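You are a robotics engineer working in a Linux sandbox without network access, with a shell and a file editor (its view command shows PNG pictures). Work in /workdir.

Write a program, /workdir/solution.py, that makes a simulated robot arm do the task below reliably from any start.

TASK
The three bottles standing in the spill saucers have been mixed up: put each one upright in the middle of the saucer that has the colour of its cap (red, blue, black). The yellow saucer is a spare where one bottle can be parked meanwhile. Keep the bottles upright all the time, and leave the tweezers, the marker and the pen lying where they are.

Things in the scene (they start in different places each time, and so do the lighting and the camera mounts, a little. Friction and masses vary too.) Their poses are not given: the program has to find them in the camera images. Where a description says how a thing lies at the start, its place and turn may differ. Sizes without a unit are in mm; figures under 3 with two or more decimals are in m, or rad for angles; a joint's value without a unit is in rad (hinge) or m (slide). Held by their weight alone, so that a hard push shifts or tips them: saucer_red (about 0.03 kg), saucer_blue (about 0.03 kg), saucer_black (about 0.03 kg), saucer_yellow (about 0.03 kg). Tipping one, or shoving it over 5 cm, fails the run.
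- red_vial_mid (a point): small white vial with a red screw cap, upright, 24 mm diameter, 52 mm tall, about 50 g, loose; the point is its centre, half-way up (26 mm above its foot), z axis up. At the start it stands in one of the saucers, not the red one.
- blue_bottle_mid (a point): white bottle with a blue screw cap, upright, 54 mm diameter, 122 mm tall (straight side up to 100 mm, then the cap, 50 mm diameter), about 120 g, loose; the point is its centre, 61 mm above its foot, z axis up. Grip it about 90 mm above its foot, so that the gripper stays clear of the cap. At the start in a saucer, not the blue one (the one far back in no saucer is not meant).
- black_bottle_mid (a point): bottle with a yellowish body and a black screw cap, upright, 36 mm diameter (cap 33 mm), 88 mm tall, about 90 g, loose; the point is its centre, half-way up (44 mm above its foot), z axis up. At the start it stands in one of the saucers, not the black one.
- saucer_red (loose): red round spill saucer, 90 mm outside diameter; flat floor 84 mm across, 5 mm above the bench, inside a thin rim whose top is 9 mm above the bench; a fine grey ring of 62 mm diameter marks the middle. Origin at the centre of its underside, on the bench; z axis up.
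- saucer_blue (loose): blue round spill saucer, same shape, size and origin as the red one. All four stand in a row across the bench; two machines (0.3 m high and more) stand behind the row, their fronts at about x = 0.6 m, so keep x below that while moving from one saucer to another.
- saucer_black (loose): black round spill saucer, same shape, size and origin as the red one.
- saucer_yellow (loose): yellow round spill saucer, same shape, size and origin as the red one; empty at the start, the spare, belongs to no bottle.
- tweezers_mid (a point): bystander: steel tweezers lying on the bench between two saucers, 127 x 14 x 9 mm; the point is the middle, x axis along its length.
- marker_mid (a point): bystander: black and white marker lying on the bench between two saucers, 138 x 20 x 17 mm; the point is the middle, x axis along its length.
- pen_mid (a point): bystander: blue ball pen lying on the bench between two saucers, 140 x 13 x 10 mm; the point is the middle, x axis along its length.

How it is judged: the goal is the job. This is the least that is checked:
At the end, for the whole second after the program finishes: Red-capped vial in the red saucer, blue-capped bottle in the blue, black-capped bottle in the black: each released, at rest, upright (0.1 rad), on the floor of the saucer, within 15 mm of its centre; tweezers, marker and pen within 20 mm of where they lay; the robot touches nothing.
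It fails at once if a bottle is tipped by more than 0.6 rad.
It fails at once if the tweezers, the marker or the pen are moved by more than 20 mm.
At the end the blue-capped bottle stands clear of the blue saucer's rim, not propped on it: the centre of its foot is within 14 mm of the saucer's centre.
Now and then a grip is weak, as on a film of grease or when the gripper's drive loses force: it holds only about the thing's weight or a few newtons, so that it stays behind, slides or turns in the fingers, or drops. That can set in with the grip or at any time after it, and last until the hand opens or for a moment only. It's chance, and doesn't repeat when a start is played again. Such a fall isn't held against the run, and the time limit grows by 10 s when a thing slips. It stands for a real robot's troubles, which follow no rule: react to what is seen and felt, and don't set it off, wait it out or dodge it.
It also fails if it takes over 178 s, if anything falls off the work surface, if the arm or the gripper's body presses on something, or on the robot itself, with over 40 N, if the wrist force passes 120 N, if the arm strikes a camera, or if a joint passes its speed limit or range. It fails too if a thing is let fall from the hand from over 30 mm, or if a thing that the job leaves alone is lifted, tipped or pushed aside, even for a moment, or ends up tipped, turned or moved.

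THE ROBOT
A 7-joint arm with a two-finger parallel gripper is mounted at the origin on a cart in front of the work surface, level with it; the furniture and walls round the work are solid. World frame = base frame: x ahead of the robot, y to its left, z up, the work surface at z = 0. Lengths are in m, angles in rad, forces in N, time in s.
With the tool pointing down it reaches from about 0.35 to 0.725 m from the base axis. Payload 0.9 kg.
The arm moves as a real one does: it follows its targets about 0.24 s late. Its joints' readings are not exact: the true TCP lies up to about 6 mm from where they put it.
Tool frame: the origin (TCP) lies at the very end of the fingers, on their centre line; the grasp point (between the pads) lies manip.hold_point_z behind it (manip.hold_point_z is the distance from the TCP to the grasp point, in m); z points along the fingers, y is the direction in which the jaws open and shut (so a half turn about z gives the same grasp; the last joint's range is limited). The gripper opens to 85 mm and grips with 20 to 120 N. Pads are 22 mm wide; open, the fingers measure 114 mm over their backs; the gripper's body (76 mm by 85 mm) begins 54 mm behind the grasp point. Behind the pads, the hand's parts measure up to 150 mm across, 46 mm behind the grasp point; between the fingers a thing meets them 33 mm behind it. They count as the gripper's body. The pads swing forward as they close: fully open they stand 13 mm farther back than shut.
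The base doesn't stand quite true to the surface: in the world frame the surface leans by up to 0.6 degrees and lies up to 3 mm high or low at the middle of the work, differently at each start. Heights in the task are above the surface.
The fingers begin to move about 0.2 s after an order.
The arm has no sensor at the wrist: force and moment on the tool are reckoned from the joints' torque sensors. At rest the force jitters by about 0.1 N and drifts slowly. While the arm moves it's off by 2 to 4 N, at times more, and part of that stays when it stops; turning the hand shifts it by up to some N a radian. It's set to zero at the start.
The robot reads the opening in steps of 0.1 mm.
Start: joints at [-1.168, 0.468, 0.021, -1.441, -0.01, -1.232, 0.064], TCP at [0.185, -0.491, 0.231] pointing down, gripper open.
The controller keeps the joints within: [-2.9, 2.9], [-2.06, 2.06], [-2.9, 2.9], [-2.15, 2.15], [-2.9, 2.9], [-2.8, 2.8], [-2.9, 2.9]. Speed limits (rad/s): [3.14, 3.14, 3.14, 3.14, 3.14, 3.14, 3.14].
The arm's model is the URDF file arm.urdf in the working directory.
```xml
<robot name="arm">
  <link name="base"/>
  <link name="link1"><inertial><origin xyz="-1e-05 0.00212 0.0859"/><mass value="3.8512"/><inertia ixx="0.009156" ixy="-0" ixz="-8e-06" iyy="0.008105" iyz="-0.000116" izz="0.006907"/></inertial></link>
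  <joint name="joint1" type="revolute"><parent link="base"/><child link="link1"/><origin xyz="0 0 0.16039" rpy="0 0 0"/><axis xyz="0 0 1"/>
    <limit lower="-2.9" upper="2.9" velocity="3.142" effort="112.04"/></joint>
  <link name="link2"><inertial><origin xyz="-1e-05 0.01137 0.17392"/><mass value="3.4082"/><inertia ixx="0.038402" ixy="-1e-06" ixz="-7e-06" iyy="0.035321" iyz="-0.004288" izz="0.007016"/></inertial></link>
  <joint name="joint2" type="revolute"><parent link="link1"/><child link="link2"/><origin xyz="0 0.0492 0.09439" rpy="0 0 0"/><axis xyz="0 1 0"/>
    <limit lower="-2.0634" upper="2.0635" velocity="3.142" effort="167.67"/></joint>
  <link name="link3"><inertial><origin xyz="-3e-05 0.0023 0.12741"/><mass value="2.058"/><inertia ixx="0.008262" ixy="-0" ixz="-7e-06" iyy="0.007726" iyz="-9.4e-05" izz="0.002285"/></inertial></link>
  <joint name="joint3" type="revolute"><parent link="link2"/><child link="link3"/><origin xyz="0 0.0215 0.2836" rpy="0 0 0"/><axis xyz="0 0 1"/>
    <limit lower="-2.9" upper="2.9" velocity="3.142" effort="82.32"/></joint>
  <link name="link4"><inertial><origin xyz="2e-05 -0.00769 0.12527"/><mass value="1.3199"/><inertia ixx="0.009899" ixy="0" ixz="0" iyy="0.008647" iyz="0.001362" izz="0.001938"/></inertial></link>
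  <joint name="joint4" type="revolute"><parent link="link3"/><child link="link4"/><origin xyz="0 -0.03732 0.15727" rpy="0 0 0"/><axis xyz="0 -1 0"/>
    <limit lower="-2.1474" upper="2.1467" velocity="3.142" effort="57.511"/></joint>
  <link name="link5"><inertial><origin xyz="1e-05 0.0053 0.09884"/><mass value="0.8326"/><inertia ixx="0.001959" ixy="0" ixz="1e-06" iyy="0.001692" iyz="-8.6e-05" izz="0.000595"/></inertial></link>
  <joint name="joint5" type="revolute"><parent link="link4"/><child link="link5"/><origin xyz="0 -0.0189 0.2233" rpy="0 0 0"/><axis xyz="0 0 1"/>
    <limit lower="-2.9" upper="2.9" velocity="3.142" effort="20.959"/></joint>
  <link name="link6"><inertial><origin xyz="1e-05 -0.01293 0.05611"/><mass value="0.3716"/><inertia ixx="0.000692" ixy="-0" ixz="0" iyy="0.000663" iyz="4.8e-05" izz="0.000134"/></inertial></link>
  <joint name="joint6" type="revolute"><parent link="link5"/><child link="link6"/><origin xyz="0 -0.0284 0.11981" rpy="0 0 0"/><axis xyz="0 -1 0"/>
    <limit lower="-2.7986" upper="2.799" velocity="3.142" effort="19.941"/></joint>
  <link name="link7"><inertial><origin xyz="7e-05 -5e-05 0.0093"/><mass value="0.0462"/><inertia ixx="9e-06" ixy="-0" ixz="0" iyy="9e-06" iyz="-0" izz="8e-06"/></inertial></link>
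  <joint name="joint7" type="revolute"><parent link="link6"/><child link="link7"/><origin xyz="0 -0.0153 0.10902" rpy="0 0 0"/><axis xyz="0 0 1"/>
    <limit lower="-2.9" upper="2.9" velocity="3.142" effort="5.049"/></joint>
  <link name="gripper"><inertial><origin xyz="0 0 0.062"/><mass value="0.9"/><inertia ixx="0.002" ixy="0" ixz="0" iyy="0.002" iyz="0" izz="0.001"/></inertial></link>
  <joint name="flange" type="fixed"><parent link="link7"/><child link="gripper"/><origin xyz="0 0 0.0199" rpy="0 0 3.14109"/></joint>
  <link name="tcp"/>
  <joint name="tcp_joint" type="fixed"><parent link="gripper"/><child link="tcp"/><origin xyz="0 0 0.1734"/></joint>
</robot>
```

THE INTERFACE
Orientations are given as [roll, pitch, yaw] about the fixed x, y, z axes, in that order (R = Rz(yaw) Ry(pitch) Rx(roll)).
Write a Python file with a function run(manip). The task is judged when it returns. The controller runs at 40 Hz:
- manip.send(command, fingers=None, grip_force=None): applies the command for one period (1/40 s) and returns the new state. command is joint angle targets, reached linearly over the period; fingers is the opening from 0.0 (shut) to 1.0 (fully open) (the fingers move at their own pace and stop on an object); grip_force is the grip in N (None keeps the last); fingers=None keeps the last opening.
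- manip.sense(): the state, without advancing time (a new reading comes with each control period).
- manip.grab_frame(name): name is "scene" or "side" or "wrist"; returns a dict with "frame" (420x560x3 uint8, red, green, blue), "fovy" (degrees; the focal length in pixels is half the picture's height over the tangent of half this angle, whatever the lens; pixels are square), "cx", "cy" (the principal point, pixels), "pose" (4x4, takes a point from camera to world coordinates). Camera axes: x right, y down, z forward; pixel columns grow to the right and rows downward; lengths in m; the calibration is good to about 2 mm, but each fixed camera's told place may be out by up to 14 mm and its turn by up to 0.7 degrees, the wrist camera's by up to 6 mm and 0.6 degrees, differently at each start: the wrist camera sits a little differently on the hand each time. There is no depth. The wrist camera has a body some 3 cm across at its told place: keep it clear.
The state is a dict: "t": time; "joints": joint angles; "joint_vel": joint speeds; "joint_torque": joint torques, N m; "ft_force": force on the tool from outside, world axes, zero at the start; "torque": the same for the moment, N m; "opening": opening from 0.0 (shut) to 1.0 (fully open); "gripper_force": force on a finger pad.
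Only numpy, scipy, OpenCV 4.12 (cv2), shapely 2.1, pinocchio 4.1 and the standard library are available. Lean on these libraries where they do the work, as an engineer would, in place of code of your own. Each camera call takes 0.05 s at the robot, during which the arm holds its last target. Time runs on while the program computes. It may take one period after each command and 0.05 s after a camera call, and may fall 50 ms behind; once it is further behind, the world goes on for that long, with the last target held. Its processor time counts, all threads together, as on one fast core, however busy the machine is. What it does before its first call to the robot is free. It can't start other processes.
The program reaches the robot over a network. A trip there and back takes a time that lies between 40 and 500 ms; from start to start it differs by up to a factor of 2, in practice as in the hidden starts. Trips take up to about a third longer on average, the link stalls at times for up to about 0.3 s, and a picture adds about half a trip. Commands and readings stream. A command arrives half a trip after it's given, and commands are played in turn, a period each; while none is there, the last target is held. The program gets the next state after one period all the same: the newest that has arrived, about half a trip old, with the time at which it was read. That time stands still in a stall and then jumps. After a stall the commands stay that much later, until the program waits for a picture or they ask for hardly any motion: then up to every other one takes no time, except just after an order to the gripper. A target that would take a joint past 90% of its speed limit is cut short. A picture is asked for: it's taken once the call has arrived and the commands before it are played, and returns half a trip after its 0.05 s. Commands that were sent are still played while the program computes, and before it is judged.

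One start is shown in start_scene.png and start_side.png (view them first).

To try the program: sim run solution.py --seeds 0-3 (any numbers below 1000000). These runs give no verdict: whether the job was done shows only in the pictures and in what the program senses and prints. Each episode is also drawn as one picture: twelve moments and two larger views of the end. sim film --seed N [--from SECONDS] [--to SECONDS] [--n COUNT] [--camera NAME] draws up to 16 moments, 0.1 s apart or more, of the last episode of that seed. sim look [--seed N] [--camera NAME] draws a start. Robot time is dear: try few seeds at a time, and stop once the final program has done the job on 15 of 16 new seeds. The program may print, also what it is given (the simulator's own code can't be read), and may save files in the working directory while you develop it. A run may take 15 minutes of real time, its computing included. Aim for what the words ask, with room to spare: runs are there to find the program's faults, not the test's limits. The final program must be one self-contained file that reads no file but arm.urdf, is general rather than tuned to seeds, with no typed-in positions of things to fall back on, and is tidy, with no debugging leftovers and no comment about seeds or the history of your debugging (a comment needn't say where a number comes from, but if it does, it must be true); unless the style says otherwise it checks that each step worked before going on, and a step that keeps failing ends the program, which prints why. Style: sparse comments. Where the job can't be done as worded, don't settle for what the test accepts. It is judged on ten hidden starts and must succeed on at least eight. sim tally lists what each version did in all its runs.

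View /workdir/start_scene.png

View /workdir/start_side.png

```bash
cd /workdir; ls -la; sim --help; sim run --help; sim look --help; sim film --help; nproc; python3 --version; diff <(cat arm.urdf) /dev/null | wc
```

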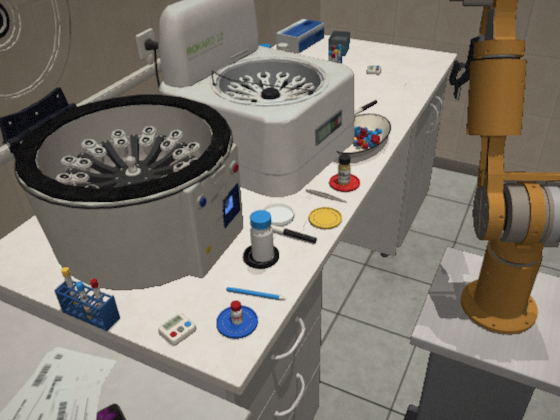

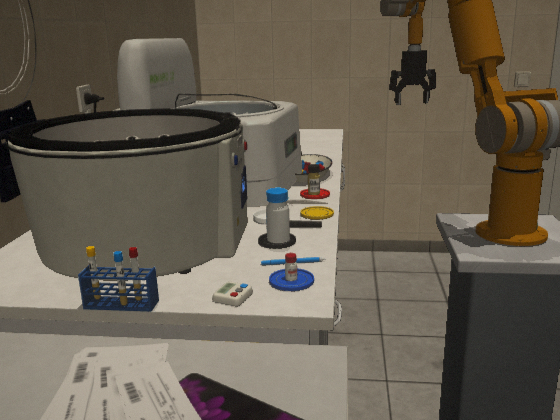

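```text
total 752
drwxr-xr-x  3 agent agent   4096 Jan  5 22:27 .
drwxr-xr-x 23 root  root    4096 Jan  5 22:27 ..
-rw-r--r--  1 agent agent   3454 Jan  1  1970 arm.urdf
drwxr-xr-x  2 agent agent   4096 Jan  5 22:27 pics
-rw-r--r--  1 agent agent 383896 Jan  1  1970 start_scene.png
-rw-r--r--  1 agent agent 365147 Jan  1  1970 start_side.png
usage: sim [-h] {run,look,film,tally} ...

positional arguments:
  {run,look,film,tally}

options:
  -h, --help            show this help message and exit
usage: sim run [-h] [--seeds SEEDS] [--film] program

positional arguments:
  program

options:
  -h, --help     show this help message and exit
  --seeds SEEDS
  --film
usage: sim look [-h] [--seed SEED] [--camera CAMERA]

options:
  -h, --help       show this help message and exit
  --seed SEED
  --camera CAMERA
usage: sim film [-h] [--seed SEED] [--from START] [--to STOP] [--n N]
                [--camera CAMERA]

options:
  -h, --help       show this help message and exit
  --seed SEED
  --from START
  --to STOP
  --n N
  --camera CAMERA
4
Python 3.13.15
     30     291    3546
```

```bash
cd /workdir; for s in 1 2 3; do sim look --seed $s; done; sim look --seed 1 --camera wrist; ls pics; sim tally; python3 -c "import cv2, pinocchio, scipy, shapely; print('ok')"; python3 -c "import matplotlib"
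```

```text
picture: /workdir/pics/look_1.png
picture: /workdir/pics/look_2.png
picture: /workdir/pics/look_3.png
picture: /workdir/pics/look_4.png
look_1.png
look_2.png
look_3.png
look_4.png
no runs yet
ok
Traceback (most recent call last):
  File "<string>", line 1, in <module>
    import matplotlib
ModuleNotFoundError: No module named 'matplotlib'
```

View /workdir/pics/look_1.png

View /workdir/pics/look_2.png

View /workdir/pics/look_3.png

View /workdir/pics/look_4.png

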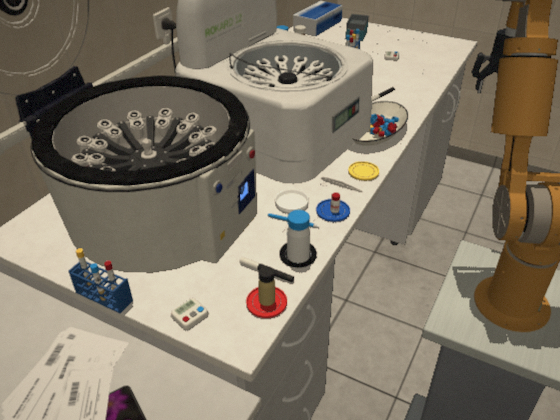

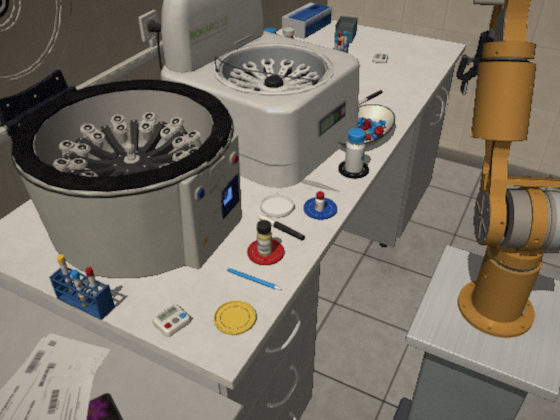

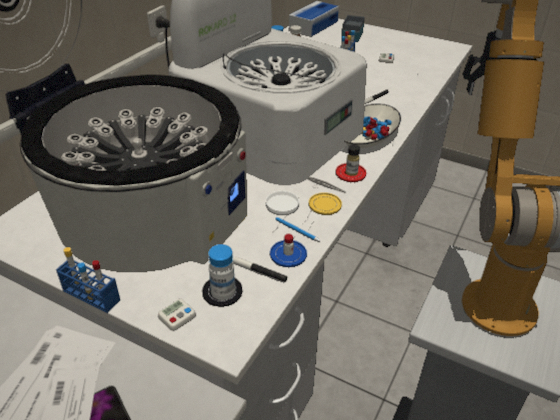

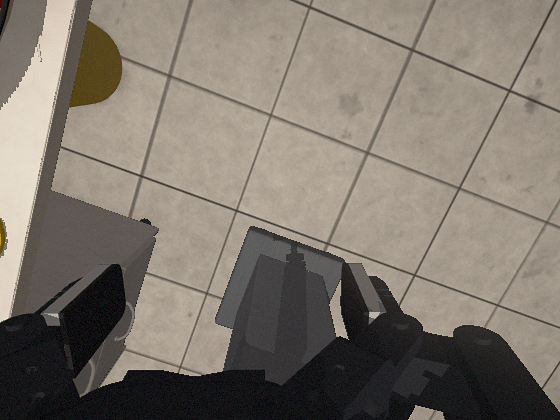

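```bash
cd /workdir; mkdir -p dev; cat > dev/probe.py <<'E'
import numpy as np, pickle, pinocchio as pin, time
np.set_printoptions(precision=4,suppress=True)
def run(manip):
    m=pin.buildModelFromUrdf('arm.urdf'); d=m.createData()
    s=manip.sense(); print(s, manip.hold_point_z, [a for a in dir(manip) if not a.startswith('_')])
    q=np.array(s['joints']); pin.framesForwardKinematics(m,d,q); T=d.oMf[m.getFrameId('tcp')].homogeneous; print(T)
    out={}
    for n in ['scene','side','wrist']:
        f=manip.grab_frame(n); out[n]=f; print(n,{k:v for k,v in f.items() if k!='frame'}, manip.sense()['t'])
    print(np.linalg.inv(T)@f['pose'])
    for i in range(50):
        s=manip.send(q,fingers=0.0); print(i,round(s['t'],3),s['opening'],s['gripper_force'],s['ft_force'])
    pickle.dump(out,open('dev/probe.pkl','wb'))
E
sim run dev/probe.py --seeds 0
```

```text
seed 0: ran (4.21 s)
  peaks (forces smoothed over 0.04 s; joint_speed as a share of its limit): {'wrist_N': 0.07, 'joint_speed': 0.0}
  printed:
    {'t': 0.0, 'joints': array([-1.1676,  0.469 ,  0.0206, -1.4421, -0.0097, -1.232 ,  0.0644]), 'joint_vel': array([-0.0037, -0.0015, -0.0031, -0.    ,  0.0017,  0.0051,  0.0003]), 'joint_torque': array([ -0.0855, -27.3599,  -0.9009,   8.2721,  -0.4869,   0.0157,
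             0.0249]), 'ft_force': array([0., 0., 0.]), 'torque': array([-0.0027, -0.0018, -0.0041]), 'gripper_force': 0.0, 'opening': 0.9998477751756438} 0.0187 ['IKError', 'grab_frame', 'hold_point_z', 'send', 'sense']
    [[ 0.3531 -0.9356 -0.0005  0.1853]
     [-0.9356 -0.3531  0.0014 -0.4908]
     [-0.0015 -0.0001 -1.      0.2307]
     [ 0.      0.      0.      1.    ]]
    scene {'fovy': 41.999686255844736, 'cx': 285.8434317395297, 'cy': 208.91082506400792, 'pose': array([[-0.9025, -0.2567,  0.3457,  0.0382],
           [-0.4301,  0.5761, -0.6951,  0.9149],
           [-0.0207, -0.776 , -0.6303,  0.9125],
           [ 0.    ,  0.    ,  0.    ,  1.    ]])} 0.3333
    side {'fovy': 42.1650309900164, 'cx': 283.5960940225395, 'cy': 210.67444447112356, 'pose': array([[-0.9921, -0.0283,  0.1223,  0.3638],
           [-0.1252,  0.291 , -0.9485,  1.2505],
           [-0.0088, -0.9563, -0.2922,  0.452 ],
           [ 0.    ,  0.    ,  0.    ,  1.    ]])} 0.8667
    wrist {'fovy': 60.562521593951224, 'cx': 281.5745479642031, 'cy': 202.52998363330948, 'pose': array([[-0.9352, -0.342 , -0.0912,  0.193 ],
           [-0.354 ,  0.9033,  0.2422, -0.5565],
           [-0.0004,  0.2588, -0.9659,  0.3732],
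           [ 0.    ,  0.    ,  0.    ,  1.    ]])} 1.35
    [[ 0.001  -0.9663 -0.2574  0.0639]
     [ 1.      0.001  -0.0001  0.016 ]
     [ 0.0003 -0.2574  0.9663 -0.1426]
     [ 0.      0.      0.      1.    ]]
    0 1.375 0.9998477751756438 0.0 [ 0.0892 -0.1908 -0.1807]
    1 1.4 0.9998477751756438 0.0 [ 0.0733 -0.1527 -0.2059]
    2 1.425 0.9998477751756438 0.0 [ 0.0608 -0.1187 -0.2071]
    3 1.433 0.9998477751756438 0.0 [ 0.0497 -0.2033 -0.1813]
    4 1.458 0.9998477751756438 0.0 [ 0.0481 -0.1788 -0.2606]
    5 1.483 0.9998477751756438 0.0 [ 0.0288 -0.1702 -0.1658]
    6 1.533 0.9998477751756438 0.0 [ 0.0485 -0.1519 -0.1766]
    7 1.558 0.9998477751756438 0.0 [ 0.0381 -0.1837 -0.2217]
    8 1.583 0.9998477751756438 0.0 [ 0.099  -0.1354 -0.1771]
    9 1.592 0.9998477751756438 0.0 [ 0.0718 -0.1659 -0.1603]
    10 1.608 0.9998477751756438 0.0 [ 0.0737 -0.1423 -0.1798]
    11 1.633 0.9998477751756438 0.0 [ 0.051  -0.1851 -0.1618]
    12 1.658 0.9998477751756438 0.0 [ 0.0996 -0.1501 -0.1709]
    13 1.717 0.9998477751756438 0.0 [ 0.1143 -0.1234 -0.1838]
    14 1.742 0.9998477751756438 0.0 [ 0.0715 -0.1446 -0.1402]
    15 1.758 0.9998477751756438 0.0 [ 0.1027 -0.1942 -0.2227]
    16 1.758 0.9998477751756438 0.0 [ 0.1027 -0.1942 -0.2227]
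    17 1.783 0.9998477751756438 0.0 [ 0.0024 -0.1491 -0.2249]
    18 1.808 0.9998477751756438 0.0 [ 0.1129 -0.1301 -0.1747]
    19 1.833 0.9998477751756438 0.0 [ 0.0876 -0.1736 -0.24  ]
    20 1.858 0.9938173302107728 0.0 [ 0.1072 -0.3163 -0.2583]
    21 1.883 0.960046838407494 0.0 [ 0.1222 -0.0969 -0.312 ]
    22 1.908 0.9226580796252928 0.0 [ 0.1289 -0.1488 -0.2236]
    23 1.958 0.8442622950819672 0.0 [ 0.1507 -0.1272 -0.2472]
    24 1.983 0.803255269320843 0.0 [ 0.1915 -0.1108 -0.2847]
    25 2.008 0.762248243559719 0.0 [ 0.1679 -0.0742 -0.2291]
    26 2.042 0.7055620608899297 0.0 [ 0.1435 -0.0791 -0.306 ]
    27 2.067 0.6621428571428571 0.0 [ 0.1731 -0.1063 -0.2994]
    28 2.1 0.6042505854800936 0.0 [ 0.1551 -0.0821 -0.3003]
    29 2.125 0.5596252927400468 0.0 [ 0.1206 -0.0772 -0.352 ]
    30 2.15 0.515 0.0 [ 0.1607 -0.0395 -0.3608]
    31 2.175 0.46916861826697887 0.0 [ 0.1436 -0.058  -0.3313]
    32 2.175 0.46916861826697887 0.0 [ 0.1436 -0.058  -0.3313]
    33 2.183 0.4534894613583138 0.0 [ 0.1385 -0.0172 -0.2994]
    34 2.208 0.4076580796252927 0.0 [ 0.0883 -0.0223 -0.3102]
    35 2.233 0.3618266978922717 0.0 [ 0.1291 -0.0157 -0.3528]
    36 2.258 0.31478922716627633 0.0 [ 0.1531 -0.0487 -0.337 ]
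    37 2.308 0.22071428571428567 0.0 [ 0.1367 -0.031  -0.3565]
    38 2.333 0.17367681498829038 0.0 [ 0.1702  0.0137 -0.3566]
    39 2.367 0.11337236533957845 0.0 [ 0.0891 -0.0182 -0.427 ]
    40 2.392 0.06874707259953161 0.0 [ 0.173  -0.0466 -0.414 ]
    41 2.417 0.025327868852459016 0.0 [ 0.1319 -0.0609 -0.4309]
    42 2.425 0.013266978922716626 0.0 [ 0.1181 -0.0265 -0.3714]
    43 2.45 0.0024121779859484775 0.0 [ 0.1338 -0.0076 -0.329 ]
    44 2.475 0.0 0.0 [ 0.1403 -0.0672 -0.3869]
    45 2.5 0.0 0.0 [ 0.133  -0.0486 -0.304 ]
    46 2.542 0.0 0.0 [ 0.1324 -0.051  -0.3496]
    47 2.567 0.0 0.0 [ 0.1719 -0.0704 -0.322 ]
    48 2.592 0.0 0.0 [ 0.1753 -0.0251 -0.3429]
    49 2.6 0.0 0.0 [ 0.1641 -0.0204 -0.298 ]
seed 0 drawn, picture: /workdir/pics/film_1_0.png
1 run
```

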